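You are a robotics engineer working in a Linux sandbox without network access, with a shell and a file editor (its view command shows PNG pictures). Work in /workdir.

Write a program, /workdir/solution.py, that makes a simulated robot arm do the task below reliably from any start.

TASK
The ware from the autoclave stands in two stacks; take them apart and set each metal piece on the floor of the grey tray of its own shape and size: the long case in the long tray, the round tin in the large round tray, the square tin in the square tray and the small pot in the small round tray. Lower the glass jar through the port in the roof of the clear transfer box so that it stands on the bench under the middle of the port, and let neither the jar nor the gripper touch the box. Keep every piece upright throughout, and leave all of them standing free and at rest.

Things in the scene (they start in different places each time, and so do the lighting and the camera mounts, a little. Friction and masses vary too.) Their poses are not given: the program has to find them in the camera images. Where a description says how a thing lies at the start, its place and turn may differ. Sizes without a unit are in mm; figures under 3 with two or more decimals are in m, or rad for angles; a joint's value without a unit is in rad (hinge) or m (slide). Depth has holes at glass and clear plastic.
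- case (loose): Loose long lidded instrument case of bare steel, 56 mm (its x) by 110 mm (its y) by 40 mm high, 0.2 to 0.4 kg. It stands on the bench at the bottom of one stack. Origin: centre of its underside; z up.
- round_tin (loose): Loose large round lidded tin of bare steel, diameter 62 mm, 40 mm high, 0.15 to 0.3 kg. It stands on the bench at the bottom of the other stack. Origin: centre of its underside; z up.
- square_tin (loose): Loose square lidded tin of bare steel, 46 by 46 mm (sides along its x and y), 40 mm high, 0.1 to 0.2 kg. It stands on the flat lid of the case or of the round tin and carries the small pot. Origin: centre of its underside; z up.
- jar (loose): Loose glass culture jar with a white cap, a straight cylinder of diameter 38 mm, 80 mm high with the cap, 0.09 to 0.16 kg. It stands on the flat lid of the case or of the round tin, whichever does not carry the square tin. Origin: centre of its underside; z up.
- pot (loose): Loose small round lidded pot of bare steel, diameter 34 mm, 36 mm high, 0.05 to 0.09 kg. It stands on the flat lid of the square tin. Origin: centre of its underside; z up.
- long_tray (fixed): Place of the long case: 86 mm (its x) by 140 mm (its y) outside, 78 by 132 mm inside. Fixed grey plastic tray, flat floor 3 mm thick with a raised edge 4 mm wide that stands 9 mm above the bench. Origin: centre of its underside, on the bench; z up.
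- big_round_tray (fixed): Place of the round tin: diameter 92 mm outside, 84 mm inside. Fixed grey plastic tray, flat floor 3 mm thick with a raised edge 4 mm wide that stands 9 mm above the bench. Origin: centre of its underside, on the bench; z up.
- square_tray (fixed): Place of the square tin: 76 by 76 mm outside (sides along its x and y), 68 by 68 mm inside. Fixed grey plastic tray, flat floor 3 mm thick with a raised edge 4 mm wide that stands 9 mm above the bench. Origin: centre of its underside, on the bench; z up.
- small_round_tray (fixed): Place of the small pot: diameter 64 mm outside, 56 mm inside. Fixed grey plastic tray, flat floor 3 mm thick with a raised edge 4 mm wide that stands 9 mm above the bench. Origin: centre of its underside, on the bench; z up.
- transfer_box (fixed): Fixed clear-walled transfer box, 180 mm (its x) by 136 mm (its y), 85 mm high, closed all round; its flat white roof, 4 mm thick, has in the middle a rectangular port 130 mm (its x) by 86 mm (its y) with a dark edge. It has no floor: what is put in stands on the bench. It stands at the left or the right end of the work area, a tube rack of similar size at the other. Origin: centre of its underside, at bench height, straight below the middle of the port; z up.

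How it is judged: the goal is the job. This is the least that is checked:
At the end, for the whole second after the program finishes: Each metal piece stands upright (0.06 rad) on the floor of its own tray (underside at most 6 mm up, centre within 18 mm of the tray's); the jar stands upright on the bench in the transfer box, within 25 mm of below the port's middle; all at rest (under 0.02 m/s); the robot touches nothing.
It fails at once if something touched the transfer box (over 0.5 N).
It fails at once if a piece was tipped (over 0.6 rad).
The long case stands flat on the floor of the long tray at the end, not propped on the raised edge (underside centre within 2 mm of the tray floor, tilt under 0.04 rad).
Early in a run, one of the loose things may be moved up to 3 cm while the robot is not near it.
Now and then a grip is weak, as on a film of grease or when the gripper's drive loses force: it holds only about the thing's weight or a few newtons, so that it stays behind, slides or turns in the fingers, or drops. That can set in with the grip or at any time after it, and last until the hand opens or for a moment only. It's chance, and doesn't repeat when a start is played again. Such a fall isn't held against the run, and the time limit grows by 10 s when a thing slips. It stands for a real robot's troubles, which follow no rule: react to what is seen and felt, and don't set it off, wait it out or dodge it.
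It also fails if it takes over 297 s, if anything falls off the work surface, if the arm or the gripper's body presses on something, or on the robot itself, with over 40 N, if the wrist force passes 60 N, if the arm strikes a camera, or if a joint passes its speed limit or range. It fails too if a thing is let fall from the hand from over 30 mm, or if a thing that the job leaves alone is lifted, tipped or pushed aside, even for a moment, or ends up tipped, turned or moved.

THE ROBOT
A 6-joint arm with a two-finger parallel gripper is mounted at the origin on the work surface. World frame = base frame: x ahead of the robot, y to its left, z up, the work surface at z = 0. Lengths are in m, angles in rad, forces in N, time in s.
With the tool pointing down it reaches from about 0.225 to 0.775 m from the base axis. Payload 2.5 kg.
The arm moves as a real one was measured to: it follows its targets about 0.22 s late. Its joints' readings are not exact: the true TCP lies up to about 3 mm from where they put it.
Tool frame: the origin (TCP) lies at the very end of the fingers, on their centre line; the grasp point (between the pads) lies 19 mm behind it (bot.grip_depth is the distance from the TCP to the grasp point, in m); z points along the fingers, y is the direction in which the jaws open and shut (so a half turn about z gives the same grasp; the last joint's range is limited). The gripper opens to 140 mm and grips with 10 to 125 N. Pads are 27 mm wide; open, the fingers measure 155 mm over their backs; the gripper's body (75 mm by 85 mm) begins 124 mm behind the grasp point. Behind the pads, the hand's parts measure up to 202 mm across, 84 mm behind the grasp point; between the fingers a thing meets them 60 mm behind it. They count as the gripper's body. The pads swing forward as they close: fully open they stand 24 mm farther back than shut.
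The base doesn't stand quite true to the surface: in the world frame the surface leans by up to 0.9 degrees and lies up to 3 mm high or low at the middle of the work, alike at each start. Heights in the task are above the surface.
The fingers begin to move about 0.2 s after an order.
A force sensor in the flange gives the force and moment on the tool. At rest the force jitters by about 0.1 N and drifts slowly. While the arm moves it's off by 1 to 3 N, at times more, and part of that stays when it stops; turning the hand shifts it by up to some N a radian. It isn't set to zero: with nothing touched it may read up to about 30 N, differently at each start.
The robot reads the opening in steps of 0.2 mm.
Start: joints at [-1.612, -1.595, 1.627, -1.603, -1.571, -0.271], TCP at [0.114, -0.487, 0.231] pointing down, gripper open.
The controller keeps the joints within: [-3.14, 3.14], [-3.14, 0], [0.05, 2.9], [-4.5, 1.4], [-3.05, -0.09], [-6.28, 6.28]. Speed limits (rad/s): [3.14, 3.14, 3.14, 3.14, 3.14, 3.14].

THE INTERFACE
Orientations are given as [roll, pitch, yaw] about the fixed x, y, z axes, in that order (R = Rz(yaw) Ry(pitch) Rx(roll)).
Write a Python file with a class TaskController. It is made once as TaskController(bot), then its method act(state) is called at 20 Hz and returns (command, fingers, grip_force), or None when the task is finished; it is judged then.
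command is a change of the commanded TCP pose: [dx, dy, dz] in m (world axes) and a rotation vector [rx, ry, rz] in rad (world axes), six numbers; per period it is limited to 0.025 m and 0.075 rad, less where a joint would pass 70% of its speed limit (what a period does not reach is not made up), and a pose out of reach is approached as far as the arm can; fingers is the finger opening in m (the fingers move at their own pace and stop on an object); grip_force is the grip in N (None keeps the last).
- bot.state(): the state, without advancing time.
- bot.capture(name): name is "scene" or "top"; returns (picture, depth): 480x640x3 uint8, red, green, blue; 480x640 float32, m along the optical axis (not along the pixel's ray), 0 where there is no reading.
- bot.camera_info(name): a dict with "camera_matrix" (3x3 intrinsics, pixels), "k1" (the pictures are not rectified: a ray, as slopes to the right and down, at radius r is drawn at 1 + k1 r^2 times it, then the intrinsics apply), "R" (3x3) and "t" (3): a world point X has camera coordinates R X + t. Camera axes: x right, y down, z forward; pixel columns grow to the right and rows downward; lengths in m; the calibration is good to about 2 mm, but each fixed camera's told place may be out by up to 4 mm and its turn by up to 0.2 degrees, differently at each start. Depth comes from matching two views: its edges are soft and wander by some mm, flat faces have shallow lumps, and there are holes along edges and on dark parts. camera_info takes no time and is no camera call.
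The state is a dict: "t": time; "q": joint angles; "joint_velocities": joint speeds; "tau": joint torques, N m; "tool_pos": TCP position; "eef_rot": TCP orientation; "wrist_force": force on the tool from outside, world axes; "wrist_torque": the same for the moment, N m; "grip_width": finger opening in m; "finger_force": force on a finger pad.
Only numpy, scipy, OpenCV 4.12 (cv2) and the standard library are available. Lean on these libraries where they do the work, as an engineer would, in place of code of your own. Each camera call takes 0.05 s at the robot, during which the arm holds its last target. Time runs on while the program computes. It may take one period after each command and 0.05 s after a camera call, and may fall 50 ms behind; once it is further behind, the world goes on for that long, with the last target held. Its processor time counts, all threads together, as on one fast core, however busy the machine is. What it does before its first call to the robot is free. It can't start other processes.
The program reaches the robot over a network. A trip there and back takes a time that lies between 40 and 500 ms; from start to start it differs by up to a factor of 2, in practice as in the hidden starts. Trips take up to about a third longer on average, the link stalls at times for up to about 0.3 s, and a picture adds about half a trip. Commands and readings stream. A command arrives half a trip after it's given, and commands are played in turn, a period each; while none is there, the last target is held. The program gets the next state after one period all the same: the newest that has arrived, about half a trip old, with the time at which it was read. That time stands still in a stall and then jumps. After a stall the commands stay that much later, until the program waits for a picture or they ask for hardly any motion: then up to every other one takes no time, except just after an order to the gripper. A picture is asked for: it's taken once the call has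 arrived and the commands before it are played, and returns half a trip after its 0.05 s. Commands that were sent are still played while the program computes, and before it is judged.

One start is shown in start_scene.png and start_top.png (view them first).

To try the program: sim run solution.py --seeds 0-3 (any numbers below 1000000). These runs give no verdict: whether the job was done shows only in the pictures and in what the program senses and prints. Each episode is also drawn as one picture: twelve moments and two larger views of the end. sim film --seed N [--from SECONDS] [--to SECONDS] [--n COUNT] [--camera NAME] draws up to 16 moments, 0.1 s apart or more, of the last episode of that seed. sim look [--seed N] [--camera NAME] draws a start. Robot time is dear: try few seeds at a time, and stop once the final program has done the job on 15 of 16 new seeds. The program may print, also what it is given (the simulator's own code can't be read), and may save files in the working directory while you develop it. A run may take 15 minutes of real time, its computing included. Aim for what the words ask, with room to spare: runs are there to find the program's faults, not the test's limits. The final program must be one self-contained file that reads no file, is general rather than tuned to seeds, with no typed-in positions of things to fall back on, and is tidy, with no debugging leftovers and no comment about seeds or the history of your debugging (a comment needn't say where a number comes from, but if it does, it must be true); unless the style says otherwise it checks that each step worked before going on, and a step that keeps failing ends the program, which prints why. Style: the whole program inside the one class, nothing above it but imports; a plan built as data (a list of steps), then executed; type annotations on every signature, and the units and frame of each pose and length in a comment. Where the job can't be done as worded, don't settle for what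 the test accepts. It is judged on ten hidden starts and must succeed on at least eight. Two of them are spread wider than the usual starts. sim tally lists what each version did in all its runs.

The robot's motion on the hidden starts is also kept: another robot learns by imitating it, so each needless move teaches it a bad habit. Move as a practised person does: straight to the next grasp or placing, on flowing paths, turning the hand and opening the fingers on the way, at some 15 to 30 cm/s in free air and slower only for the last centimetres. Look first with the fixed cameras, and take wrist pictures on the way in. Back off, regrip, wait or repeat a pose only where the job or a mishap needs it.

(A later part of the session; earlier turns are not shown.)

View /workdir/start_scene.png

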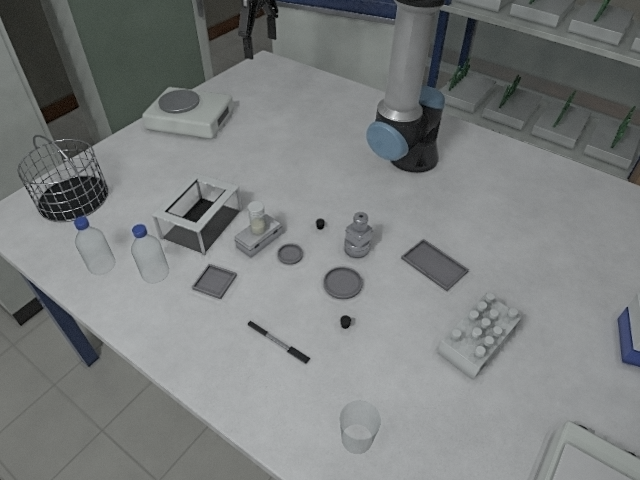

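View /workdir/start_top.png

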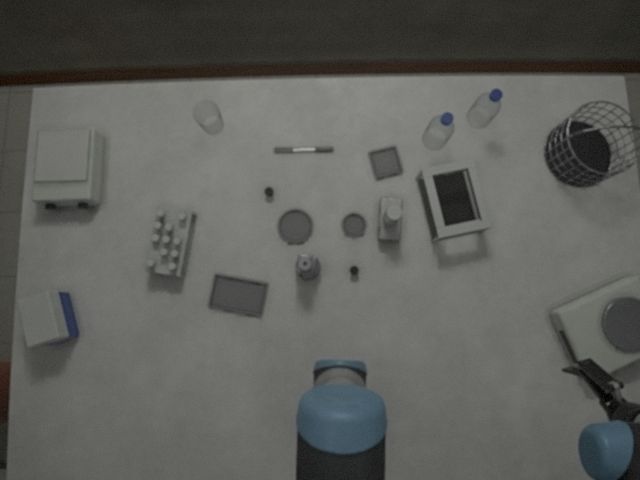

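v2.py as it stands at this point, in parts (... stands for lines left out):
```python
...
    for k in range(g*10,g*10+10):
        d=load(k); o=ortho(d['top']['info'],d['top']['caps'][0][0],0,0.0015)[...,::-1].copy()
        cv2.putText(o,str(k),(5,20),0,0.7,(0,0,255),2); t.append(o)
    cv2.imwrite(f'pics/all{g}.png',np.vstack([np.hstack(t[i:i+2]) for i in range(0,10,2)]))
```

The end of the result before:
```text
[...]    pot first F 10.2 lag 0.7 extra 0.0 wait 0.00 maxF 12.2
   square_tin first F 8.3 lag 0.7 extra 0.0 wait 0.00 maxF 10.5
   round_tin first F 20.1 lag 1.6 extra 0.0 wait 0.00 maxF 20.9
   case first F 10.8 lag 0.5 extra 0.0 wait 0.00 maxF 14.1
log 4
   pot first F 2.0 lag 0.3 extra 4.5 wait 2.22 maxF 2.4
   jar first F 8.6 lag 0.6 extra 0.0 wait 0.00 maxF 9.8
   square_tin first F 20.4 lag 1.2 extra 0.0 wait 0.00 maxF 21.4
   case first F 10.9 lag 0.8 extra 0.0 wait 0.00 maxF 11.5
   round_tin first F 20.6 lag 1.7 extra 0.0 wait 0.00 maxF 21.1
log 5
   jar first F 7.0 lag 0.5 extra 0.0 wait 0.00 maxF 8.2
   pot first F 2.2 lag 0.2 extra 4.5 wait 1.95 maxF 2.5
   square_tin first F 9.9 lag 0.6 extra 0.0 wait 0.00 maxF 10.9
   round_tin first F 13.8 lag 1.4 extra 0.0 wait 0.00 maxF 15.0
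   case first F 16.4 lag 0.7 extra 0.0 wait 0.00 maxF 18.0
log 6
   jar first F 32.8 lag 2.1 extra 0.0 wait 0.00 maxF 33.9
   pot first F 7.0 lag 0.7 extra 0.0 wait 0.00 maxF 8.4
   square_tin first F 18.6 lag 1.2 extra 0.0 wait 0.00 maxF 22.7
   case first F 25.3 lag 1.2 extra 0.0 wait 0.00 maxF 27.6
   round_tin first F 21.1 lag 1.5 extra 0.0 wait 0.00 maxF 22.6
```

```bash
cd /workdir; export OMP_NUM_THREADS=1 OPENBLAS_NUM_THREADS=1; cat > t5.py <<'E'
from t1 import *
from scipy import ndimage
for k in range(20):
    d=load(k); c=TaskController(Bot(d)); c.act(d['state']); V=c.evidence['jar']
    R=[];H=[]
    for v in V:
        px=c.project(v,c.at_height(c.grid,0.015)); g=cv2.remap(cv2.GaussianBlur(v.grey,(0,0),1.0),px,None,cv2.INTER_LINEAR)
        ring=np.zeros((11,11),np.uint8); cv2.circle(ring,(5,5),5,1,1)
        R.append(ndimage.percentile_filter(g,25,footprint=ring)-cv2.blur(g,(3,3))); H.append(c.heights_at(v,px)>0.034)
    r=np.where(H[0],np.where(H[1],0,R[1]),R[0])
    ok=c.work_area&(c.outside(c.SHAPES['transfer_box'],c.poses['transfer_box'],c.grid)>0.005)
    for n in c.PLACES: ok&=c.outside(c.SHAPES[n],c.poses[n],c.grid)>0.008
    pk=(r==ndimage.maximum_filter(r,7))&ok&(r>0.25)
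    o=np.argsort(-r[pk])[:6]
    print(k,' | '.join('%.2f s%.2f%s x%.2f d%.0f'%(a,b,'H' if h else '',g[0],1e3*min(c.outside(c.SHAPES[n],c.poses[n],g) for n in ('case','round_tin'))) for a,b,h,g in zip(r[pk][o],R[1][pk][o],H[0][pk][o],c.grid[pk][o])))
E
python3 t5.py
```

```text
0 1.11 s0.76 x0.51 d80 | 1.00 s0.79 x0.60 d68 | 0.61 s0.39 x0.77 d142 | 0.38 s0.38H x0.21 d486 | 0.33 s0.33H x0.44 d197 | 0.30 s-0.03 x0.56 d17
1 1.19 s1.35 x0.49 d58 | 0.95 s1.13 x0.53 d43 | 0.70 s0.13 x0.74 d245 | 0.60 s0.32 x0.75 d168 | 0.57 s-0.08 x0.74 d234 | 0.52 s0.52H x0.22 d580
2 1.33 s1.70 x0.48 d50 | 1.19 s1.36 x0.40 d126 | 0.92 s0.04 x0.76 d266 | 0.83 s0.15 x0.76 d267 | 0.68 s0.68H x0.42 d274 | 0.65 s0.49 x0.76 d238
3 1.20 s1.21 x0.39 d219 | 0.91 s1.36 x0.53 d42 | 0.61 s0.48 x0.71 d92 | 0.44 s0.44H x0.20 d655 | 0.43 s0.43H x0.54 d307 | 0.43 s0.43H x0.22 d635
4 1.22 s0.83 x0.52 d84 | 1.18 s0.85 x0.52 d44 | 0.64 s0.37 x0.76 d75 | 0.43 s0.02 x0.27 d580 | 0.40 s0.07 x0.24 d600 | 0.38 s-0.08 x0.21 d618
5 1.21 s1.24 x0.41 d274 | 1.08 s1.22 x0.44 d80 | 0.61 s0.63 x0.77 d181 | 0.56 s0.56H x0.21 d470 | 0.35 s-0.07 x0.43 d479 | 0.31 s-0.05 x0.57 d391
6 1.23 s0.95 x0.53 d120 | 0.99 s0.94 x0.55 d99 | 0.50 s0.09 x0.24 d628 | 0.40 s0.32 x0.20 d666 | 0.32 s-0.08 x0.61 d112 | 0.30 s-0.04 x0.61 d35
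7 0.75 s0.82 x0.40 d142 | 0.70 s0.90 x0.40 d57 | 0.60 s0.16 x0.76 d183 | 0.49 s-0.04 x0.76 d157 | 0.48 s0.48H x0.18 d319 | 0.48 s0.38 x0.75 d99
8 1.12 s0.59 x0.58 d40 | 1.06 s0.67 x0.53 d74 | 0.72 s-0.04 x0.77 d251 | 0.54 s0.21 x0.71 d124 | 0.43 s0.10 x0.24 d537 | 0.39 s-4.27 x0.27 d598
9 1.06 s1.17 x0.60 d91 | 1.00 s1.48 x0.52 d69 | 0.56 s0.50 x0.74 d214 | 0.48 s0.48H x0.22 d496 | 0.40 s-4.45 x0.27 d489 | 0.36 s-0.01 x0.24 d464
10 0.86 s0.61 x0.54 d75 | 0.79 s0.24 x0.57 d62 | 0.47 s0.47H x0.21 d433 | 0.38 s0.38H x0.18 d454
11 0.82 s1.35 x0.57 d34 | 0.79 s1.34 x0.57 d67 | 0.56 s0.56H x0.47 d368 | 0.56 s0.56H x0.22 d615 | 0.52 s0.52H x0.18 d643 | 0.52 s0.52H x0.45 d370
12 1.21 s1.48 x0.50 d106 | 1.18 s1.36 x0.50 d42 | 0.65 s0.13 x0.73 d308 | 0.63 s0.03 x0.73 d285 | 0.57 s0.55 x0.73 d219 | 0.52 s0.37 x0.73 d224
13 1.14 s-0.04 x0.48 d60 | 1.11 s1.21 x0.59 d106 | 0.66 s0.50 x0.76 d188 | 0.33 s-4.40 x0.27 d547 | 0.32 s-0.03 x0.54 d187 | 0.30 s0.12 x0.41 d287
14 1.13 s0.68 x0.55 d122 | 1.04 s0.70 x0.57 d61 | 0.47 s0.01 x0.50 d220 | 0.34 s0.08 x0.54 d185 | 0.34 s-0.09 x0.45 d10 | 0.32 s0.04 x0.58 d123
15 0.77 s1.29 x0.54 d185 | 0.71 s1.32 x0.57 d87 | 0.65 s0.08 x0.75 d185 | 0.52 s0.34 x0.75 d200 | 0.48 s0.28 x0.77 d268 | 0.42 s-0.38 x0.54 d349
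16 0.79 s1.23 x0.57 d85 | 0.78 s1.34 x0.50 d234 | 0.48 s0.61 x0.74 d312 | 0.46 s0.46H x0.22 d367 | 0.45 s0.45H x0.20 d385 | 0.35 s0.35H x0.47 d114
17 1.13 s1.36 x0.50 d66 | 1.11 s1.19 x0.52 d252 | 0.35 s-0.05 x0.29 d441 | 0.33 s-0.22 x0.31 d464 | 0.31 s-2.90 x0.26 d815 | 0.30 s-0.11 x0.35 d531
18 1.38 s0.90 x0.57 d86 | 1.14 s0.86 x0.55 d152 | 0.67 s-3.75 x0.27 d532 | 0.45 s0.45H x0.20 d503 | 0.41 s0.18 x0.24 d466 | 0.27 s0.27H x0.46 d263
19 0.99 s1.34 x0.56 d297 | 0.74 s1.32 x0.43 d173 | 0.58 s-0.01 x0.73 d205 | 0.51 s-0.07 x0.74 d313 | 0.48 s0.35 x0.74 d227 | 0.35 s0.35H x0.57 d617
```

```bash
cd /workdir; export OMP_NUM_THREADS=1 OPENBLAS_NUM_THREADS=1; cp solution.py old1.py; cat > solution.py <<'E'
from __future__ import annotations

import itertools
from collections import Counter, deque
from typing import Any, Iterator, NamedTuple

import cv2
import numpy as np
from scipy import ndimage, signal
from scipy.spatial import ConvexHull, KDTree
from scipy.spatial.transform import Rotation


class TaskController:
    """Takes two stacks of ware apart: the metal pieces into their trays, the jar into the box.

    Units are m, rad, s and N. Unless a comment says otherwise, positions are in the bench frame:
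    the world frame leaned and lifted so that the bench top is z = 0. A pose is [x, y, z, yaw].
    A thing's pose is that of the centre of its underside. The hand's pose is that of the TCP,
    fingers pointing down, with the jaws closing along the pose's y axis.

    Things are found roughly in depth, then exactly by fitting their outlines to the edges in the
    pictures. The plan is a list of steps; each is a generator of one command per control period.
    """

    class Step(NamedTuple):
        """One entry of the plan: the name of a step method, and the piece that it is for."""
        action: str
        piece: str = ""

    class Shape(NamedTuple):
        """An upright prism; lengths in m, in its own frame."""
        size_x: float
        size_y: float
        height: float
        is_round: bool = False
        rim: float = 0.0  # width of the roof around the port

    class View(NamedTuple):
        """One picture, with its camera's pose in the bench frame."""
        camera: str
        rotation: np.ndarray  # bench axes to camera axes
        eye: np.ndarray       # camera centre, m, bench frame
        grey: np.ndarray      # log brightness
        gradient: np.ndarray  # of the log brightness, per pixel, along columns and rows
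        depth: np.ndarray     # m along the optical axis; NaN in holes
        heights: np.ndarray   # m above the bench of what each pixel shows; NaN in holes

    class StepFailed(Exception):
        """A step did not have the result that it should have."""

    Commands = Iterator[tuple[np.ndarray, float, float]]

    SHAPES = {  # m
        "jar": Shape(0.038, 0.038, 0.080, is_round=True),
        "pot": Shape(0.034, 0.034, 0.036, is_round=True),
        "square_tin": Shape(0.046, 0.046, 0.040),
        "round_tin": Shape(0.062, 0.062, 0.040, is_round=True),
        "case": Shape(0.056, 0.110, 0.040),
        "long_tray": Shape(0.086, 0.140, 0.009),
        "big_round_tray": Shape(0.092, 0.092, 0.009, is_round=True),
        "square_tray": Shape(0.076, 0.076, 0.009),
        "small_round_tray": Shape(0.064, 0.064, 0.009, is_round=True),
        "transfer_box": Shape(0.180, 0.136, 0.085, rim=0.025),
        "stopper": Shape(0.026, 0.026, 0.024, is_round=True),  # stands for any small dark thing
    }
    PLACES = {"jar": "transfer_box", "pot": "small_round_tray", "square_tin": "square_tray",
              "round_tin": "big_round_tray", "case": "long_tray"}
    TRAYS = ("long_tray", "big_round_tray", "square_tray", "small_round_tray")
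    TRAY_FLOOR = 0.003  # m above the bench
    TRAY_EDGE = 0.004   # m wide

    # Height (m) of the fingertips above a piece's underside, and grip force (N). The grips are light,
    # so that a piece that meets its place early slides in the fingers and does not load the wrist.
    GRIPS = {"jar": (0.044, 10.0), "pot": (0.013, 10.0), "square_tin": (0.015, 10.0),
             "round_tin": (0.015, 11.0), "case": (0.015, 12.0)}
    MAX_OPENING = 0.140      # m
    RELEASE_ROOM = 0.016     # m by which the fingers open to let go
    WORK_RADII = (0.2, 0.8)  # m from the base axis: the arm's reach, with a margin

    PERIOD = 0.05       # s
    FREE_SPEED = 0.28   # m/s
    RISE_SPEED = 0.18   # m/s, straight up or down between things
    GRASP_SPEED = 0.09  # m/s, for the last stretch to a grasp
    TOUCH_SPEED = 0.04  # m/s, for the last stretch to a surface
    LAST_STRETCH = 0.012  # m
    TURN_SPEED = 1.2    # rad/s
    BLEND_TIME = 0.55   # s over which a path's corners and changes of speed are rounded

    SEEN = 0.38        # least depth score of a piece that counts as seen
    EARLY = 15.0       # s; until then things may get moved, so each grasp has a look on the way in
    TOUCH_FORCE = 1.5  # N upward: a surface bears the piece
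    BUMP_FORCE = 15.0  # N upward: the empty hand has met something
    MAX_FAILURES = 5   # per piece

    def __init__(self, bot: Any) -> None:
        self.bot = bot
        self.state: dict[str, Any] = {}
        self.plan = deque([self.Step("survey")])
        self.script = self.execute()

        xs, ys = np.arange(0.1, 0.88, 0.005), np.arange(-0.8, 0.8, 0.005)
        self.grid = np.stack(np.meshgrid(xs, ys, indexing="ij"), axis=-1)  # bench points, m
        self.work_area = self.in_work_area(self.grid)

        self.lenses: dict[str, tuple[np.ndarray, float]] = {}       # intrinsics (pixels) and distortion
        self.rays: dict[str, np.ndarray] = {}                       # per pixel, camera frame, z = 1
        self.mounts: dict[str, tuple[np.ndarray, np.ndarray]] = {}  # rotation and eye, as in View
        self.bench_axes, self.bench_origin = np.eye(3), np.zeros(3)  # world frame, m

        self.poses: dict[str, np.ndarray] = {}  # bench frame, of every thing that is not in the hand
        self.evidence: dict[str, list[TaskController.View]] = {}  # views of a piece where it stands now
        self.located = ""                       # the piece that the latest look fixed for its grasp
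        self.placed: set[str] = set()           # pieces let go at their places
        self.confirmed: set[str] = set()        # pieces seen to stand well at their places
        self.clutter = np.zeros((0, 3))         # top points of what is to be left alone, m, bench frame

        self.hand = np.zeros(4)                   # commanded pose, bench frame
        self.hand_rotation = Rotation.identity()  # commanded orientation, world frame
        self.opening = self.MAX_OPENING           # commanded, m
        self.force = self.GRIPS["jar"][1]         # commanded, N
        self.held = ""                            # the piece in the hand
        self.held_offset = np.zeros(4)            # its pose less the hand's, m and rad
        self.held_width = 0.0                     # m, the opening read when it was gripped
        self.free_forces: deque[float] = deque(maxlen=15)  # N, upward wrist force read in free air

    def act(self, state: dict[str, Any]) -> tuple[np.ndarray, float, float] | None:
        """Give this period's command, or None once the plan has ended."""
        self.state = state
        return next(self.script, None)

    # ---------------------------------------------------------------- the plan

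    def build_plan(self) -> list[Step]:
        """Highest pieces first, so that the fingers have room; within a level, the shortest way."""
        orders = [(*tops, "square_tin", *bases) for tops in itertools.permutations(("jar", "pot"))
                  for bases in itertools.permutations(("case", "round_tin"))]
        lengths = []  # m
        for order in orders:
            stops = [self.poses[name] for piece in order for name in (piece, self.PLACES[piece])]
            lengths.append(np.linalg.norm(np.diff([self.hand, *stops], axis=0)[:, :2], axis=1).sum())
        order = orders[int(np.argmin(lengths))]
        return ([self.Step(action, piece) for piece in order for action in ("pick", "place")]
                + [self.Step("check", piece) for piece in reversed(order)])

    def repair_plan(self, failed: Step) -> list[Step]:
        """The steps that make up for a failed one."""
        actions = {"pick": ["search", "pick"], "place": ["search", "pick", "place"],
                   "check": ["search", "pick", "place", "check"]}.get(failed.action, [failed.action])
        return [self.Step(action, failed.piece) for action in actions]

    def execute(self) -> Commands:
        """Work through the plan, repairing failed steps, until it is done or a step keeps failing."""
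        failures: Counter[str] = Counter()
        while self.plan:
            step = self.plan.popleft()
            if step.piece in self.confirmed:
                continue
            try:
                yield from getattr(self, step.action)(step.piece)
            except self.StepFailed as reason:
                label = f"{step.action} {step.piece}".strip()
                print(f"{self.state['t']:.1f} s: '{label}' failed: {reason}.")
                failures[step.piece] += 1
                if failures[step.piece] >= self.MAX_FAILURES:
                    print(f"Giving up, as '{label}' keeps failing: {reason}.")
                    return
                self.plan.extendleft(reversed(self.repair_plan(step)))
        print(f"{self.state['t']:.1f} s: every piece has been seen standing at its place.")

    # ---------------------------------------------------------------- the steps

    def survey(self, _piece: str) -> Commands:
        """Find everything with both cameras and lay out the plan."""
        views = self.calibrate()
        self.find_stacks(views)
        self.map_clutter(views)
        self.hand = np.array([*self.measured_position(), self.state["eef_rot"][2]])
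        self.hand_rotation = Rotation.from_euler("xyz", self.state["eef_rot"])
        self.plan.extend(self.build_plan())
        yield self.command(self.hand)

    def pick(self, piece: str) -> Commands:
        """Go to a piece and grip it, with a look on the way in unless it is known to be there."""
        grasp, opening, width = self.choose_grasp(piece)
        if self.located != piece or self.state["t"] < self.EARLY:
            top = self.poses[piece][2] + self.SHAPES[piece].height  # m
            yield from self.travel(np.array([*grasp[:2], top + 0.07, grasp[3]]), opening)
            for camera in ("scene", "top"):
                self.track(self.capture(camera), piece)
                if self.located == piece:
                    break
            else:
                raise self.StepFailed("it is not to be seen where it was")
            grasp, opening, width = self.choose_grasp(piece)
        yield from self.travel(grasp, opening, self.GRASP_SPEED)

        self.located = ""
        self.opening, self.force = width - 0.012, self.GRIPS[piece][1]
        yield from self.await_fingers(opening)
        self.held_width, squeeze = self.state["grip_width"], self.state["finger_force"]
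        if not -0.004 < self.held_width - width < 0.0025 or squeeze < 0.3 * self.force:
            self.opening = opening
            yield from self.await_fingers(self.held_width)
            raise self.StepFailed(f"the fingers closed to {self.held_width * 1000:.0f} mm with {squeeze:.0f} N")
        self.held, self.held_offset = piece, self.poses.pop(piece) - self.hand
        self.evidence[piece] = []
        self.placed.discard(piece)

    def place(self, piece: str) -> Commands:
        """Carry the held piece to its place and let go; the pause there gives a look at the next."""
        _, goal = self.choose_release(piece, self.hand[3], self.held_offset, self.held_width)
        press = np.array([0.0, 0.0, 0.0004, 0.0])  # m past the height at which it should touch
        yield from self.travel(goal - press, self.opening, self.TOUCH_SPEED)
        upcoming = self.plan[0].piece if self.plan[0].action == "pick" else ""
        view = self.capture(self.best_camera(upcoming))
        yield from self.set_down()

        self.opening = min(self.held_width + self.RELEASE_ROOM, self.MAX_OPENING)
        yield from self.hold(0.25)  # s until the fingers have moved
        self.track(view, upcoming)
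        self.poses[piece], self.held = goal + self.held_offset, ""
        self.placed.add(piece)

    def check(self, piece: str) -> Commands:
        """Lift the hand clear and see that a piece stands well at its place."""
        clear = 0.15  # m
        if self.hand[2] < clear - 0.01:
            yield from self.travel(np.array([*self.hand[:2], clear, self.hand[3]]), self.opening)
        for camera in ("scene", "top"):
            self.track(self.capture(camera))
            if piece in self.confirmed:
                return
        raise self.StepFailed("it is not seen to stand well at its place")

    def search(self, piece: str) -> Commands:
        """Find a piece that was missed, left behind or dropped; move the arm aside if it hides it."""
        if not self.find_stray(piece):
            bearing = np.arctan2(*self.poses[piece][1::-1])  # rad, about the base axis
            aside = self.turn(bearing - np.copysign(0.6, bearing)) @ [0.38, 0.0]  # m
            yield from self.travel(np.array([*aside, 0.22, self.hand[3]]), self.opening)
            if not self.find_stray(piece):
                raise self.StepFailed("it is nowhere to be seen upright")
        self.located = piece
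        if self.stands_well(piece):
            self.confirmed.add(piece)

    # ---------------------------------------------------------------- choosing grasps

    def obstacles(self, without: str = "") -> np.ndarray:
        """Points (m) along the tops of all that stands on the bench, save one named thing."""
        points = [self.clutter]
        for name, pose in self.poses.items():
            if name != without:
                shape = self.SHAPES[name]
                for inset in {0.0, shape.rim}:
                    edge = self.outline(shape, pose[3], inset)[0] + pose[:2]
                    points.append(self.at_height(edge, pose[2] + shape.height))
        return np.vstack(points)

    def neighbours(self, piece: str, spot: np.ndarray) -> np.ndarray:
        """The obstacle points (m) that the hand could meet with a piece that stands at spot (m)."""
        points = self.obstacles(without=piece)
        near = np.linalg.norm(points[:, :2] - spot[:2], axis=1) < 0.16
        return points[near & (points[:, 2] > spot[2] + 0.011)]

    @staticmethod
    def setback(opening: float) -> float:
        """How far (m) the fingertips stand behind the TCP at an opening (m): they swing on links."""
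        return 0.1 * (1 - np.sqrt(1 - (opening / 0.2 - 0.05) ** 2))

    def hand_gap(self, pose: np.ndarray, opening: float, points: np.ndarray) -> float:
        """The least gap (m) between the hand, at a pose and an opening (m), and obstacle points (m)."""
        local = abs((points[:, :2] - pose[:2]) @ self.turn(pose[3]))  # m, hand axes
        up = points[:, 2] - pose[2] - self.setback(opening)           # m above the fingertips
        half_x = np.interp(up, [0.055, 0.075, 0.12, 0.135], [0.0135, 0.02, 0.02, 0.043])
        half_y = opening / 2 + np.interp(up, [0.03, 0.062, 0.11], [0.0075, 0.034, 0.045])
        return float(np.max([local[:, 0] - half_x, local[:, 1] - half_y, -up], axis=0).min(initial=1.0))

    @staticmethod
    def risk(gap: float) -> float:
        """The cost of passing a thing at a gap (m), as the extra turning (rad) that is as bad."""
        return float(np.exp((0.014 - gap) / 0.003))

    @staticmethod
    def yaw_options(yaw: float, step: float, start: float, spot: np.ndarray) -> np.ndarray:
        """Hand yaws (rad) that equal yaw up to multiples of step, over the half turn nearest start.

        Only those count that keep the last joint well within its range at the bench point spot (m).
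        """
        bearing = np.arctan2(spot[1], spot[0])
        options = np.arange(bearing - 4.5 + (yaw - bearing + 4.5) % step, bearing + 4.5, step)
        return options[np.argsort(abs(options - start))[:round(np.pi / step)]]

    def choose_grasp(self, piece: str) -> tuple[np.ndarray, float, float]:
        """The hand pose, opening (m) and expected width (m) of a safe grasp with little turning."""
        shape, pose, start = self.SHAPES[piece], self.poses[piece], self.hand[3]
        if shape.is_round:
            sides = [(yaw, shape.size_x) for yaw in self.yaw_options(start, np.pi / 12, start, pose)]
        else:
            sides = [(yaw, width) for turn, width in ((np.pi / 2, shape.size_x), (0.0, shape.size_y))
                     for yaw in self.yaw_options(pose[3] + turn, np.pi, start, pose)]
        points, costs, grasps = self.neighbours(piece, pose), [], []
        for yaw, width in sides:
            usual = np.array([*pose[:2], pose[2] + self.GRIPS[piece][0] - self.setback(width), yaw])
            cost = (abs(yaw - start) + 50 * (width - shape.size_x)
                    + self.choose_release(piece, yaw, pose - usual, width)[0])
            for room, lift in itertools.product((0.02, 0.015, 0.011), (0.0, 0.013)):  # m
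                grasp, opening = usual + [0.0, 0.0, lift, 0.0], min(width + 2 * room, self.MAX_OPENING)
                grasps.append((grasp, opening, width))
                costs.append(cost + 400 * lift + self.risk((opening - width) / 2)
                             + self.risk(self.hand_gap(grasp, opening, points)))
        return grasps[int(np.argmin(costs))]

    def choose_release(self, piece: str, start: float, offset: np.ndarray,
                       width: float) -> tuple[float, np.ndarray]:
        """The cost and hand pose of the best way to set a piece down at its place.

        The hand comes with yaw start (rad), closed to width (m); offset is the piece's pose less its own.
        """
        shape, place = self.SHAPES[piece], self.poses[self.PLACES[piece]]
        if piece == "jar":  # the jaws open along the port
            floor, yaws = 0.0, self.yaw_options(place[3] + np.pi / 2, np.pi, start, place)
        elif shape.is_round:
            floor, yaws = self.TRAY_FLOOR, self.yaw_options(start, np.pi / 6, start, place)
        else:
            floor = self.TRAY_FLOOR
            yaws = self.yaw_options(place[3] - offset[3], self.symmetry(shape), start, place)
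        points = self.neighbours(piece, place)
        goals = [np.array([*place[:2], floor - offset[2], yaw]) for yaw in yaws]
        costs = [abs(goal[3] - start) + self.risk(self.hand_gap(goal, width + self.RELEASE_ROOM, points))
                 for goal in goals]
        return min(costs), goals[int(np.argmin(costs))]

    # ---------------------------------------------------------------- moving

    def measured_position(self) -> np.ndarray:
        """Where the joints put the TCP (m, bench frame)."""
        return self.bench_axes.T @ (np.asarray(self.state["tool_pos"]) - self.bench_origin)

    def upward_force(self) -> float:
        """The upward force (N) on the hand beyond what was lately read in free air."""
        return float(self.state["wrist_force"][2] - np.median(self.free_forces))

    def command(self, pose: np.ndarray) -> tuple[np.ndarray, float, float]:
        """The command (m and rad, world axes) that takes the hand to a pose, with the finger order."""
        rotation = Rotation.from_matrix(self.bench_axes) * Rotation.from_euler("xyz", [np.pi, 0.0, pose[3]])
        shift, twist = self.bench_axes @ (pose - self.hand)[:3], rotation * self.hand_rotation.inv()
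        self.hand, self.hand_rotation = pose.copy(), rotation
        return np.r_[shift, twist.as_rotvec()], self.opening, self.force

    def hold(self, duration: float) -> Commands:
        """Keep the hand where it is for a duration (s)."""
        for _ in range(round(duration / self.PERIOD)):
            yield self.command(self.hand)

    def route(self, goal: np.ndarray, opening: float) -> np.ndarray:
        """Hand poses from above where it is to above goal: a taut line over all that is in the way."""
        share = np.linspace(0, 1, int(np.linalg.norm((goal - self.hand)[:2]) / 0.01) + 3)
        poses = self.hand + np.outer(share, goal - self.hand)
        radius = np.linalg.norm(poses[:, :2], axis=1)  # m; the line bows out around the base
        poses[:, :2] *= np.maximum(1, min(0.32, radius[0], radius[-1]) / radius)[:, None]

        reach, hang = max(opening, self.opening) / 2 + 0.01, 0.03  # m kept free around and below the TCP
        if self.held:  # it may slide down until it hangs by its top
            shape = self.SHAPES[self.held]
            reach = np.hypot(shape.size_x, 0 if shape.is_round else shape.size_y) / 2 + 0.01
            hang = shape.height + 0.015
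        points = self.obstacles()
        points = points[KDTree(poses[:, :2]).query(points[:, :2], distance_upper_bound=0.2)[0] < 0.2]
        gap = np.linalg.norm(poses[:, None, :2] - points[:, :2], axis=-1) - reach  # m
        under_fingers, under_links = gap < 0.03, gap < 0.07
        needed = np.select([under_fingers, under_links], [points[:, 2] + hang, points[:, 2] - 0.015])
        lowest = needed.max(axis=1, initial=hang + 0.01)  # m, of the TCP
        lowest[[0, -1]] = np.maximum(lowest[[0, -1]], [self.hand[2], goal[2]])
        corners = ConvexHull(np.vstack([np.c_[share, lowest], [[0, -1], [1, -1]]])).vertices
        corners = np.sort(corners[corners < len(share)])
        poses[:, 2] = np.interp(share, share[corners], lowest[corners])
        return poses

    def blended_path(self, over: np.ndarray, goal: np.ndarray, last_speed: float) -> tuple[np.ndarray, int]:
        """One hand pose per period: up, along the poses over, and down to goal, with corners rounded.

        The last stretch goes at last_speed (m/s). Also gives the index at which the rise is over.
        """
        last = goal + [0.0, 0.0, min(self.LAST_STRETCH, over[-1, 2] - goal[2]), 0.0]
        corners = np.vstack([self.hand, over, last, goal])
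        legs = np.diff(corners, axis=0)
        speeds = np.r_[self.RISE_SPEED, np.full(len(over) - 1, self.FREE_SPEED), self.RISE_SPEED, last_speed]
        durations = np.maximum(np.linalg.norm(legs[:, :3], axis=1) / speeds, abs(legs[:, 3]) / self.TURN_SPEED)
        times = np.r_[0, np.cumsum(durations)]
        margin = self.BLEND_TIME / 2 - self.PERIOD
        clock = np.arange(-margin, times[-1] + margin, self.PERIOD)
        path = np.column_stack([np.interp(clock, times, column) for column in corners.T])
        window = signal.windows.hann(round(self.BLEND_TIME / self.PERIOD) + 2)[1:-1]
        path = ndimage.convolve1d(path, window / window.sum(), axis=0, mode="nearest")
        path[-1] = goal
        return path, int(np.searchsorted(clock, times[1]))

    def travel(self, goal: np.ndarray, opening: float, last_speed: float = RISE_SPEED) -> Commands:
        """Move to the hand pose goal, set the opening (m) on the way, and watch for slips and bumps."""
        path, risen = self.blended_path(self.route(goal, opening), goal, last_speed)
        stride = np.zeros(4)  # m and rad per period
        for index, pose in enumerate(path):
            if index == risen:
                self.opening = opening
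            self.free_forces.append(self.state["wrist_force"][2])
            if self.has_slipped():
                self.give_up_held()
                yield from self.back_off(stride)
                raise self.StepFailed("it slipped from the fingers")
            if not self.held and stride[2] < 0 and self.upward_force() > self.BUMP_FORCE:
                yield from self.back_off(stride)
                raise self.StepFailed("the fingers came down on something")
            stride = pose - self.hand
            yield self.command(pose)

    def has_slipped(self) -> bool:
        """Whether the fingers have closed on nothing where they should hold a piece."""
        return bool(self.held) and self.state["grip_width"] < self.held_width - 0.006

    def give_up_held(self) -> None:
        """Open the fingers, and take the lost piece to be below where the hand noticed the loss."""
        self.poses[self.held] = np.array([*self.measured_position()[:2], 0.0, self.hand[3] + self.held_offset[3]])
        self.opening = min(self.held_width + self.RELEASE_ROOM, self.MAX_OPENING)
        self.held = ""

    def back_off(self, stride: np.ndarray) -> Commands:
        """Come to rest from a stride (m and rad per period); if it led down, turn upward at once."""
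        rise = 0.04 if stride[2] < 0 else 0.0  # m
        fade, swell = np.linspace(0.8, 0.0, 8) ** 2, signal.windows.hann(10)[1:-1]
        onward = np.array([*stride[:2], max(stride[2], 0.0), stride[3]])
        for slowing, rising in zip(fade, swell / swell.sum()):
            yield self.command(self.hand + slowing * onward + [0.0, 0.0, rising * rise, 0.0])

    def set_down(self) -> Commands:
        """Make sure that the surface bears the held piece, lowering it up to 3 mm more if need be."""
        for lowering in (0.0, 0.0015, 0.0015):  # m
            yield self.command(self.hand - [0.0, 0.0, lowering, 0.0])
            for command in self.hold(1.5):
                if self.has_slipped():
                    self.give_up_held()
                    yield from self.back_off(np.array([0.0, 0.0, -0.001, 0.0]))
                    raise self.StepFailed("it slipped from the fingers")
                if self.upward_force() > self.TOUCH_FORCE:
                    return
                if self.measured_position()[2] - self.hand[2] < 0.0004:
                    break
                yield command
        print(f"{self.state['t']:.1f} s: no touch felt under the {self.held}; the grip may be weak.")

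    def await_fingers(self, start: float) -> Commands:
        """Hold still until the fingers have left the opening start (m) and come to rest."""
        before = self.state
        for command in self.hold(3.0):
            yield command
            width = self.state["grip_width"]
            if self.state["t"] - before["t"] > 0.03:
                if abs(width - start) > 0.004 and abs(width - before["grip_width"]) < 0.0005:
                    return
                before = self.state

    # ---------------------------------------------------------------- geometry

    @staticmethod
    def turn(yaw: float) -> np.ndarray:
        """The 2x2 matrix of a turn by yaw (rad)."""
        return np.array([[np.cos(yaw), -np.sin(yaw)], [np.sin(yaw), np.cos(yaw)]])

    @staticmethod
    def symmetry(shape: Shape) -> float:
        """The least turn (rad) that maps a rectangular shape onto itself."""
        return np.pi / 2 if shape.size_x == shape.size_y else np.pi

    @staticmethod
    def at_height(xy: np.ndarray, z: float) -> np.ndarray:
        """Bench points xy (m) lifted to height z (m)."""
        return np.concatenate([xy, np.full_like(xy[..., :1], z)], axis=-1)

    @staticmethod
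    def patch(centre: np.ndarray, half: float, cell: float) -> np.ndarray:
        """A square grid of bench points, cell (m) apart, out to half (m) on each side of centre (m)."""
        count = round(half / cell)
        steps = np.arange(-count, count + 1) * cell
        return np.stack(np.meshgrid(centre[0] + steps, centre[1] + steps, indexing="ij"), axis=-1)

    def in_work_area(self, points: np.ndarray) -> np.ndarray:
        """Which bench points (m) lie in front of the robot and about within its reach."""
        radius = np.hypot(points[..., 0], points[..., 1])
        return (radius > self.WORK_RADII[0]) & (radius < self.WORK_RADII[1]) & (points[..., 0] > 0.16)

    def outside(self, name: str, pose: np.ndarray, xy: np.ndarray) -> np.ndarray:
        """How far (m) bench points xy (m) lie outside the footprint of a thing at pose; negative inside."""
        shape, local = self.SHAPES[name], (xy - pose[:2]) @ self.turn(pose[3])
        if shape.is_round:
            return np.hypot(local[..., 0], local[..., 1]) - shape.size_x / 2
        return np.maximum(abs(local[..., 0]) - shape.size_x / 2, abs(local[..., 1]) - shape.size_y / 2)

    def outline(self, shape: Shape, yaw: float, inset: float = 0.0) -> tuple[np.ndarray, np.ndarray]:
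        """Points (m from the centre, bench axes) inset (m) from the footprint's edge, and their normals."""
        spacing = 0.004  # m
        half = np.array([shape.size_x, shape.size_y]) / 2 - inset
        if shape.is_round:
            angles = np.linspace(0, 2 * np.pi, int(2 * np.pi * half[0] / spacing), endpoint=False)
            normals = np.c_[np.cos(angles), np.sin(angles)]
            return normals * half[0], normals
        points, normals = [], []
        for normal in np.array([[1, 0], [0, 1], [-1, 0], [0, -1]]):
            along = normal[::-1]
            length = abs(along @ half) - spacing
            steps = np.linspace(-length, length, int(2 * length / spacing) + 1)
            points.append(normal * half + np.outer(steps, along))
            normals.append(np.tile(normal, (len(steps), 1)))
        return np.vstack(points) @ self.turn(yaw).T, np.vstack(normals) @ self.turn(yaw).T

    # ---------------------------------------------------------------- cameras

    def read_calibration(self, camera: str) -> None:
        """Note a camera's lens, its pixels' rays, and its told mount (m, world frame)."""
        info = self.bot.camera_info(camera)
        matrix, rotation = np.asarray(info["camera_matrix"], float), np.asarray(info["R"], float)
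        quarter_size = np.array([[0.25, 0, -0.375], [0, 0.25, -0.375], [0, 0, 1]]) @ matrix  # for speed
        slopes = cv2.initInverseRectificationMap(quarter_size, np.array([info["k1"], 0, 0, 0]), np.eye(3),
                                                 np.eye(3), (160, 120), cv2.CV_32F)
        self.lenses[camera] = (matrix, float(info["k1"]))
        self.rays[camera] = cv2.resize(cv2.merge([*slopes, np.ones_like(slopes[0])]), (640, 480))
        self.mounts[camera] = (rotation, -rotation.T @ info["t"])

    def capture(self, camera: str) -> View:
        """Take a picture and prepare it for the searches."""
        picture, depth = self.bot.capture(camera)
        grey = np.log(cv2.cvtColor(picture.astype(np.float32), cv2.COLOR_RGB2GRAY) + 10)
        gradient = cv2.merge([cv2.Sobel(grey, -1, 1, 0, scale=1 / 8), cv2.Sobel(grey, -1, 0, 1, scale=1 / 8)])
        return self.make_view(camera, grey, gradient, np.where(depth > 0, depth, np.float32(np.nan)))

    def make_view(self, camera: str, grey: np.ndarray, gradient: np.ndarray, depth: np.ndarray) -> View:
        """The view that these pictures give from the camera's present mount."""
        rotation, eye = self.mounts[camera]
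        heights = depth * cv2.transform(self.rays[camera], rotation[:, 2][None]) + np.float32(eye[2])
        return self.View(camera, rotation, eye, grey, gradient, depth, heights)

    def remount(self, view: View, axes: np.ndarray, origin: np.ndarray) -> View:
        """Express a view and its camera in the frame with these axes and origin (m, their present frame)."""
        self.mounts[view.camera] = (view.rotation @ axes, axes.T @ (view.eye - origin))
        return self.make_view(view.camera, view.grey, view.gradient, view.depth)

    def cloud(self, view: View, pixels: np.ndarray | tuple[slice, slice]) -> np.ndarray:
        """The bench points (m) shown by the pixels that a mask or a slice picks."""
        local = self.rays[view.camera][pixels] * view.depth[pixels][..., None]
        return local.reshape(-1, 3) @ view.rotation + view.eye

    def project(self, view: View, points: np.ndarray) -> np.ndarray:
        """The pixel (column, row) of each bench point (m)."""
        matrix, k1 = self.lenses[view.camera]
        local = (points - view.eye) @ view.rotation.T
        slopes = local[..., :2] / local[..., 2:]
        slopes *= 1 + k1 * (slopes[..., :1] ** 2 + slopes[..., 1:] ** 2)
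        return (slopes * np.diag(matrix)[:2] + matrix[:2, 2]).astype(np.float32)

    @staticmethod
    def heights_at(view: View, pixels: np.ndarray) -> np.ndarray:
        """The height (m above the bench) of what a 2-D array of pixels shows; NaN if unknown."""
        return cv2.remap(view.heights, pixels, None, cv2.INTER_NEAREST, borderValue=np.nan)

    def rectify(self, view: View, z: float) -> tuple[np.ndarray, np.ndarray]:
        """The log brightness and the height (m) seen through each grid point lifted to z (m)."""
        pixels = self.project(view, self.at_height(self.grid, z))
        grey = cv2.remap(cv2.GaussianBlur(view.grey, (0, 0), 0.9), pixels, None, cv2.INTER_LINEAR,
                         borderMode=cv2.BORDER_REPLICATE)
        return grey, self.heights_at(view, pixels)

    def best_camera(self, piece: str) -> str:
        """The scene camera, which is the sharper one, unless the hand hides the piece from it."""
        if not piece:
            return "top"
        sight = np.linspace(self.poses[piece][:3] + [0, 0, 0.02], self.mounts["scene"][1], 60)  # m
        wrist = np.linspace(self.hand[:3] + [0, 0, 0.08], self.hand[:3] + [0, 0, 0.42], 15)     # m
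        return "scene" if KDTree(wrist).query(sight)[0].min() > 0.085 else "top"

    def bench_plane(self, view: View) -> np.ndarray:
        """The bench as z = a x + b y + c (m) in the view's frame, fitted over the work area."""
        points = self.cloud(view, np.s_[::4, ::4])
        points = points[self.in_work_area(points)]
        design, plane = np.c_[points[:, :2], np.ones(len(points))], np.zeros(3)
        for band in (0.025, 0.010, 0.006, 0.006):  # m
            near = abs(design @ plane - points[:, 2]) < band
            plane = np.linalg.lstsq(design[near], points[near, 2], rcond=None)[0]
        return plane

    @staticmethod
    def plane_frame(plane: np.ndarray) -> tuple[np.ndarray, np.ndarray]:
        """The axes (columns) and origin (m) of the frame whose z = 0 is the plane z = a x + b y + c."""
        return Rotation.from_rotvec([plane[1], -plane[0], 0.0]).as_matrix(), np.array([0.0, 0.0, plane[2]])

    def calibrate(self) -> list[View]:
        """Take both pictures, and have the cameras meet halfway on the bench and the fixtures on it."""
        views, planes = [], []
        for camera in ("top", "scene"):
            self.read_calibration(camera)
            view = self.capture(camera)
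            planes.append(self.bench_plane(view))
            views.append(self.remount(view, *self.plane_frame(planes[-1])))
        self.bench_axes, self.bench_origin = self.plane_frame(np.mean(planes, axis=0))

        self.find_fixtures(views)
        seen = np.array([[self.fit_edges([view], tray, self.poses[tray])[:2] for tray in self.TRAYS]
                         for view in views])
        errors = np.median(seen - seen.mean(axis=0), axis=1)  # m, of each camera
        views = [self.remount(view, np.eye(3), np.array([*error, 0.0])) for view, error in zip(views, errors)]
        for name in (*self.TRAYS, "transfer_box"):
            self.poses[name] = self.fit_edges(views, name, self.poses[name])
        return views

    # ---------------------------------------------------------------- matching shapes

    def trial_yaws(self, shape: Shape) -> np.ndarray:
        """The yaws (rad) that a coarse search tries."""
        return np.zeros(1) if shape.is_round else np.arange(0, self.symmetry(shape) - 1e-6, np.pi / 20)

    def match_lid(self, views: list[View], name: str, base: float,
                  grid: np.ndarray, allowed: np.ndarray) -> tuple[np.ndarray, float]:
        """Find, in depth, the pose of a thing whose underside is at height base (m), and a score.

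        The search covers the allowed cells of grid (bench points, m). The score is up to 1 for a
        top face in full view with free space around it, and near 0 for a hidden or absent one.
        """
        shape = self.SHAPES[name]
        top = base + shape.height
        solid = np.zeros(grid.shape[:2], np.float32)
        for view in views:  # the upper sides count as top too, so the patch is centred a little lower
            above = self.heights_at(view, self.project(view, self.at_height(grid, top - 0.006))) - top
            solid += ((abs(above) < 0.009).astype(np.float32) - (above < -0.012)) / len(views)
        cell = grid[1, 0, 0] - grid[0, 0, 0]  # m
        around = self.patch(np.zeros(2), np.hypot(shape.size_x, shape.size_y) / 2 + 0.017, cell)
        best = (np.zeros(4), -np.inf)
        for yaw in self.trial_yaws(shape):
            distance = self.outside(name, np.array([0, 0, 0, yaw]), around)  # m
            face = (distance < 0) & (distance > -(shape.rim or np.inf))
            ring = ~face & (distance < 0.012) & (distance > -shape.rim - 0.012)
            kernel = (face / face.sum() - ring / ring.sum()) / 2
            score = np.where(allowed, cv2.filter2D(solid, -1, kernel.astype(np.float32)), -np.inf)
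            peak = np.unravel_index(score.argmax(), score.shape)
            if score[peak] > best[1]:
                best = (np.array([*grid[peak], base, yaw]), float(score[peak]))
        return best

    def match_near(self, views: list[View], piece: str, spot: np.ndarray) -> tuple[np.ndarray, float]:
        """Match a piece that stands at the height of the point spot (m), within 4 cm of it."""
        radius = 0.04  # m
        grid = self.patch(spot, radius + self.SHAPES[piece].size_y / 2 + 0.02, 0.0025)
        return self.match_lid(views, piece, spot[2], grid, np.linalg.norm(grid - spot[:2], axis=-1) <= radius)

    def tray_scores(self, views: list[View]) -> dict[str, np.ndarray]:
        """For each tray, trial yaw and grid cell: how well a flat outline, dark inside, fits there."""
        slopes = np.zeros(self.grid.shape, np.float32)
        for view in views:
            grey, heights = self.rectify(view, 0.005)
            slope = np.dstack(np.gradient(grey))
            flat = cv2.medianBlur((heights < 0.016).astype(np.uint8), 3)
            slopes += slope * (flat / (np.linalg.norm(slope, axis=-1) + 0.08) / len(views))[..., None]
        slope_x, slope_y = cv2.split(slopes)
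        cell, scores = self.grid[1, 0, 0] - self.grid[0, 0, 0], {}
        for tray in self.TRAYS:
            shape, maps = self.SHAPES[tray], []
            half = int(np.hypot(shape.size_x, shape.size_y) / 2 / cell) + 1
            for yaw in self.trial_yaws(shape):
                points, normals = self.outline(shape, yaw)
                kernel = np.zeros((2 * half + 1, 2 * half + 1, 2), np.float32)
                np.add.at(kernel, tuple(np.rint(points / cell).astype(int).T + half), normals / len(points))
                maps.append(cv2.filter2D(slope_x, -1, kernel[..., 0]) + cv2.filter2D(slope_y, -1, kernel[..., 1]))
            scores[tray] = np.array(maps)
        return scores

    def wireframe(self, name: str, pose: np.ndarray, eye: np.ndarray) -> tuple[np.ndarray, np.ndarray]:
        """Points (m) and directions along the edges of a thing that a camera at eye (m) makes out."""
        shape = self.SHAPES[name]
        top, to_eye = pose[2] + shape.height, eye[:2] - pose[:2]
        near, far, whole = 1, -1, 0
        if name in self.TRAYS:  # level loops: inset (m), height (m) and the part that shows
            loops = [(0.0, top, far), (0.0, pose[2], near)]
        elif name == "transfer_box":
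            loops = [(0.0, top, whole), (shape.rim, top, whole)]
        elif name == "jar":  # the cap; the glass shows only by its sides
            loops = [(0.0005, top, whole), (0.0, top - 0.012, near)]
        else:  # lids are bevelled, and bodies are a little narrower than their lids
            loops = [(0.001, top, whole), (0.0015, pose[2], near)]
            if name == "pot":  # the dark knob on its lid is small but distinct, so it counts thrice
                loops += 3 * [(shape.size_x / 2 - 0.004, top + 0.002, whole)]
        points, directions = [], []
        for inset, z, part in loops:
            edge, normals = self.outline(shape, pose[3], inset)
            shown = part * np.sum(normals * (to_eye - edge), axis=1) >= 0
            points.append(self.at_height(edge[shown] + pose[:2], z))
            directions.append(self.at_height(normals[shown, ::-1] * [-1.0, 1.0], 0.0))
        if name in self.PLACES:
            uprights = self.upright_edges(shape, pose[3], to_eye) + pose[:2]
            slant = np.linalg.norm(to_eye) / np.linalg.norm(eye - pose[:3])
            for z in np.linspace(pose[2], top, int(shape.height * slant / 0.004) + 2)[1:-1]:
                points.append(self.at_height(uprights, z))
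                directions.append(np.tile([0.0, 0.0, 1.0], (len(uprights), 1)))
        return np.vstack(points), np.vstack(directions)

    def upright_edges(self, shape: Shape, yaw: float, to_eye: np.ndarray) -> np.ndarray:
        """Where (m from the centre, bench axes) a shape shows upright edges in the direction to_eye."""
        if shape.is_round:
            side = to_eye[::-1] * [-1, 1] / np.linalg.norm(to_eye) * shape.size_x / 2
            return np.array([side, -side])
        half = np.array([shape.size_x, shape.size_y]) / 2 - 0.001
        corners = half * [[1, 1], [1, -1], [-1, 1], [-1, -1]] @ self.turn(yaw).T
        return corners[np.argsort(corners @ to_eye)[1:]]

    def edge_support(self, view: View, name: str, pose: np.ndarray, shifts: np.ndarray) -> np.ndarray:
        """How well the picture's edges follow the wireframe, for each shift (m, xy) of the pose."""
        points, directions = self.wireframe(name, pose, view.eye)
        pixels = self.project(view, points)
        in_sight = ~(self.heights_at(view, pixels[None])[0] > points[:, 2] + 0.025)
        step, centre = 0.002, points.mean(axis=0)  # m
        along = self.project(view, points + step * directions) - pixels
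        along /= np.linalg.norm(along, axis=1, keepdims=True) + 1e-9
        per_metre = (self.project(view, centre + step * np.eye(3)[:2]) - self.project(view, centre)) / step
        moved = pixels + (shifts @ per_metre).astype(np.float32)[:, None]
        slope = cv2.remap(view.gradient, moved, None, cv2.INTER_LINEAR)
        outward = slope[..., 1] * along[:, 0] - slope[..., 0] * along[:, 1]
        across = outward if name in self.TRAYS else abs(outward)  # a tray is darker than the bench
        lengthwise = abs(slope[..., 0] * along[:, 0] + slope[..., 1] * along[:, 1])
        return np.sqrt(np.maximum(across - lengthwise, 0)) @ in_sight.astype(np.float32) / len(points)

    def fit_edges(self, views: list[View], name: str, coarse: np.ndarray) -> np.ndarray:
        """Refine a coarse pose on the edges in the pictures; rival fits that are nearly as good share."""
        doubt = np.pi / 4 if name == "square_tin" else 0.18  # rad; depth rounds a small square off
        pose = coarse
        for half, cell, sweep, notch in ((0.009, 0.0015, doubt, 0.06), (0.002, 0.0005, 0.036, 0.012)):  # m, rad
            shifts = self.patch(np.zeros(2), half, cell).reshape(-1, 2)
            count = 0 if self.SHAPES[name].is_round else round(sweep / notch)
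            turns = np.arange(-count, count + 1) * notch
            support = np.array([sum(self.edge_support(view, name, pose + [0, 0, 0, turn], shifts)
                                    for view in views) for turn in turns])
            support *= 1 - np.sum((shifts + (pose - coarse)[:2]) ** 2, axis=1) / 0.032 ** 2
            weights = np.maximum(support - 0.85 * support.max(), 0) + 1e-12
            weights[abs(turns - turns[support.max(axis=1).argmax()]) > 0.2] = 0
            weights /= weights.sum()
            pose = pose + [*weights.sum(axis=0) @ shifts, 0.0, weights.sum(axis=1) @ turns]
        return pose

    # ---------------------------------------------------------------- finding things

    def find_fixtures(self, views: list[View]) -> None:
        """Find the transfer box and the trays to within a few mm, the surest tray first."""
        box, score = self.match_lid(views[:1], "transfer_box", 0.0, self.grid, self.work_area)
        if score < self.SEEN:
            raise self.StepFailed("the transfer box is not to be seen")
        self.poses["transfer_box"] = box
        free = self.work_area & (self.outside("transfer_box", box, self.grid) > 0.02)
        scores = self.tray_scores(views)
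        while scores:
            peaks = {tray: (maps * free).max() for tray, maps in scores.items()}
            tray = max(peaks, key=peaks.get)
            if peaks[tray] < 0.25:
                raise self.StepFailed(f"the {tray} is not to be seen")
            maps = scores.pop(tray) * free
            turn, row, column = np.unravel_index(maps.argmax(), maps.shape)
            self.poses[tray] = np.array([*self.grid[row, column], 0.0, self.trial_yaws(self.SHAPES[tray])[turn]])
            free &= self.outside(tray, self.poses[tray], self.grid) > 0.02

    def glassiness(self, views: list[View], pose: np.ndarray) -> float:
        """The share of depth holes along the axis of a jar that would stand at pose."""
        axis = pose[:3] + np.outer(np.linspace(0.0, 0.045, 12), [0, 0, 1])  # m
        return float(np.mean([np.isnan(self.heights_at(view, self.project(view, axis[None]))) for view in views]))

    def find_stacks(self, views: list[View]) -> None:
        """Find the two stacks by their tops, which are about equally high, then what they stand on."""
        level = self.SHAPES["case"].height  # m; the two tins are as high
        free, tops = self.work_area.copy(), []
        for _ in range(2):
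            pose, score = self.match_lid(views, "jar", level - 0.003, self.grid, free)
            if score < 0.25:
                raise self.StepFailed("two stacks are not to be seen")
            free &= self.outside("jar", pose, self.grid) > 0.03
            tops.append(pose)
        if self.glassiness(views, tops[0]) < self.glassiness(views, tops[1]):
            tops.reverse()
        jar, pot = tops[0][:2], tops[1][:2]  # m
        under_jar, under_pot = (self.match_near(views, "case", np.array([*xy, 0.0]))[1] for xy in (jar, pot))
        case, round_tin = (jar, pot) if under_jar > under_pot else (pot, jar)
        for piece, xy, base in (("jar", jar, level), ("pot", pot, 2 * level), ("square_tin", pot, level),
                                ("case", case, 0.0), ("round_tin", round_tin, 0.0)):
            pose, _ = self.match_near(views, piece, np.array([*xy, base]))
            self.poses[piece], self.evidence[piece] = self.fit_edges(views, piece, pose), list(views)

    def map_clutter(self, views: list[View]) -> None:
        """Note the tops of all other things: from depth, and small dark ones from their darkness."""
        top, known = views[0], (*self.PLACES, "transfer_box")
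        raised = (top.heights > 0.014) & ~ndimage.maximum_filter(top.heights > 0.2, 11)  # not the arm
        points, own = self.cloud(top, raised), np.zeros(np.count_nonzero(raised), bool)
        for name in known:  # soft depth edges spread a thing out, the more the higher it is
            own |= self.outside(name, self.poses[name], points[:, :2]) < 0.012 + 0.1 * points[:, 2]
        raised[raised] = ~own
        raised &= ndimage.binary_opening(ndimage.binary_closing(raised), np.ones((4, 4)))
        points = [self.cloud(top, raised)]

        stopper, contrast = self.SHAPES["stopper"], np.zeros(self.grid.shape[:2])
        ring = cv2.circle(np.zeros((11, 11), np.uint8), (5, 5), 5, 1)
        for view in reversed(views):  # the top view has the last word where it sees the bench
            grey, heights = self.rectify(view, 0.015)
            darker = ndimage.percentile_filter(grey, 25, footprint=ring) - cv2.blur(grey, (3, 3))
            contrast = np.where(heights > 0.034, contrast, darker)
        spots = self.grid[(contrast > 0.45) & (contrast == ndimage.maximum_filter(contrast, 5))]
        for name in known:
            spots = spots[self.outside(name, self.poses[name], spots) > 0.008]
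        points += [self.at_height(spot + self.outline(stopper, 0.0)[0], stopper.height) for spot in spots]
        points = np.vstack(points)
        radius = np.hypot(points[:, 0], points[:, 1])
        self.clutter = points[(radius > self.WORK_RADII[0]) & (radius < 0.95) & (points[:, 0] > 0)]

    def track(self, view: View, wanted: str = "") -> None:
        """Update the pieces' poses from a new view: wanted, any just placed, and any that has moved."""
        self.located = ""
        for piece in self.PLACES:
            if piece not in self.poses or piece in self.confirmed:
                continue
            old = self.poses[piece]
            pose, score = self.match_near([view], piece, old[:3])
            matters = piece == wanted or piece in self.placed or np.linalg.norm((pose - old)[:2]) > 0.014
            if score < self.SEEN or not matters:
                continue
            pose = self.fit_edges([view], piece, pose)
            unmoved = self.displacement(piece, old, pose) < 0.008
            self.evidence[piece] = (self.evidence[piece][-2:] if unmoved else []) + [view]
            if len(self.evidence[piece]) > 1:
                pose = self.fit_edges(self.evidence[piece], piece, pose)
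            self.poses[piece] = pose
            if piece == wanted and (unmoved or view.camera == "scene"):  # the top view alone is too blurred
                self.located = piece
            if piece in self.placed and self.stands_well(piece):
                self.confirmed.add(piece)

    def displacement(self, piece: str, old: np.ndarray, new: np.ndarray) -> float:
        """About how far (m) a piece's edge has moved between two poses."""
        shape = self.SHAPES[piece]
        period = self.symmetry(shape)
        turned = 0.0 if shape.is_round else (new[3] - old[3] + period / 2) % period - period / 2  # rad
        return float(np.linalg.norm([*(new - old)[:2], turned * shape.size_y / 2]))

    def stands_well(self, piece: str) -> bool:
        """Whether a piece stands low and clear of its tray's edge, or under the middle of the port."""
        pose, place = self.poses[piece], self.PLACES[piece]
        if pose[2] > self.TRAY_FLOOR + 0.005:
            return False
        if piece == "jar":
            return bool(np.linalg.norm((pose - self.poses[place])[:2]) < 0.02)
        edge = self.outline(self.SHAPES[piece], pose[3])[0] + pose[:2]  # m
        return bool(self.outside(place, self.poses[place], edge).max() < -self.TRAY_EDGE - 0.0015)

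    def find_stray(self, piece: str) -> bool:
        """Look with both cameras for a piece around where it was lost, on the bench or on a lid."""
        views = [self.capture(camera) for camera in ("top", "scene")]
        grid = self.patch(self.poses[piece], 0.2, 0.0025)  # bench points, m
        floor = np.zeros(grid.shape[:2])                   # m, the height at which it would stand there
        for name in self.PLACES:
            if name != piece:
                pose = self.poses[name]
                covered = self.outside(name, pose, grid) < 0.005
                floor[covered] = np.maximum(floor[covered], pose[2] + self.SHAPES[name].height)
        tall = KDTree(self.clutter[self.clutter[:, 2] > 0.035, :2])
        box = self.outside("transfer_box", self.poses["transfer_box"], grid)
        allowed = (self.in_work_area(grid) & (tall.query(grid, distance_upper_bound=0.015)[0] > 0.015)
                   & ((box > 0.012) | (box < -0.04)))
        matches = [self.match_lid([view], piece, base, grid, allowed & (floor == base))
                   for base in np.unique(floor) for view in views]
        pose, score = matches[int(np.argmax([match[1] for match in matches]))]
        if score < self.SEEN:
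            return False
        if pose[2] == 0 and any(self.outside(tray, self.poses[tray], pose[:2]) < 0 for tray in self.TRAYS):
            pose[2] = self.TRAY_FLOOR
        self.poses[piece], self.evidence[piece] = self.fit_edges(views, piece, pose), views
        return True
E
python3 - <<'E'
s=open('/workdir/hook.py').read()
a=s.index('    def note('); b=s.index('    def act(')
s=s[:a]+'''    def track(self, view, wanted=''):
        old = {k: v.copy() for k, v in self.poses.items()}
        super().track(view, wanted)
        for p in self.PLACES:
            if p in old and (p == wanted or not np.array_equal(old[p], self.poses[p])):
                self.log['notes'].append((self.state['t'], p, 'placed' if p in self.placed else 'wanted' if p == wanted else 'MOVED', [v.camera[0] for v in self.evidence[p]], old[p], self.poses[p].copy(), float(self.located == p or p in self.confirmed)))
    def find_stray(self, p):
        old = self.poses[p].copy(); r = super().find_stray(p)
        self.log['notes'].append((self.state['t'], p, 'stray', [], old, self.poses[p].copy(), float(r))); return r
'''+s[b:]
s=s.replace("self.fn = '/workdir/logs/%03d.pkl' % len(_os.listdir('/workdir/logs')); print(self.fn)","self.fn = self.newname(); print(self.fn)")
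s=s.replace("SAVE_OFTEN = True",'''    def newname(self):
        for i in range(1000):
            try: open('/workdir/logs/%03d.pkl' % i, 'x').close(); return '/workdir/logs/%03d.pkl' % i
            except FileExistsError: pass
SAVE_OFTEN = True''')
open('/workdir/hook.py','w').write(s)
E
cat > t6.py <<'E'
from t1 import *
tiles=[]
for k in range(20):
    d=load(k); c=TaskController(Bot(d)); t=time.process_time(); c.act(d['state']); t1=time.process_time(); views=c.evidence['jar']
    im=np.clip(d['top']['caps'][0][0][...,::-1]*1.4,0,255).astype(np.uint8); im=cv2.resize(im,None,fx=1.5,fy=1.5)
    for p in c.obstacles():
        q=(c.project(views[0],p)*1.5).astype(int); cv2.circle(im,tuple(q.tolist()),0,(0,0,255) if p[2]!=0.024 else (0,255,0),-1)
    tiles.append(im[130:520,130:830]); s='%d cpu %.1f '%(k,t1-t)
    for st in list(c.plan)[:10:2]:
        p=st.piece; g,o,w=c.choose_grasp(p); gap=c.hand_gap(g,o,c.neighbours(p,c.poses[p])); off=c.poses.pop(p)-g
        _,r=c.choose_release(p,g[3],off,w); gap2=c.hand_gap(r,w+0.016,c.neighbours(p,r*[1,1,0,0]))
        s+='| %s t%.1f,%.1f w%.0f+%.0f z%.0f g%.0f,%.0f '%(p[:3],g[3]-c.hand[3],r[3]-g[3],w*1e3,(o-w)*500,(-off[2]+c.setback(w))*1e3,min(99,gap*1e3),min(99,gap2*1e3)); c.hand=r; c.poses[p]=r+off
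    print(s)
for g in range(2): cv2.imwrite(f'pics/all{g}.png',np.vstack([np.hstack(tiles[g*10+i:g*10+i+2]) for i in range(0,10,2)]))
E
python3 t6.py
```

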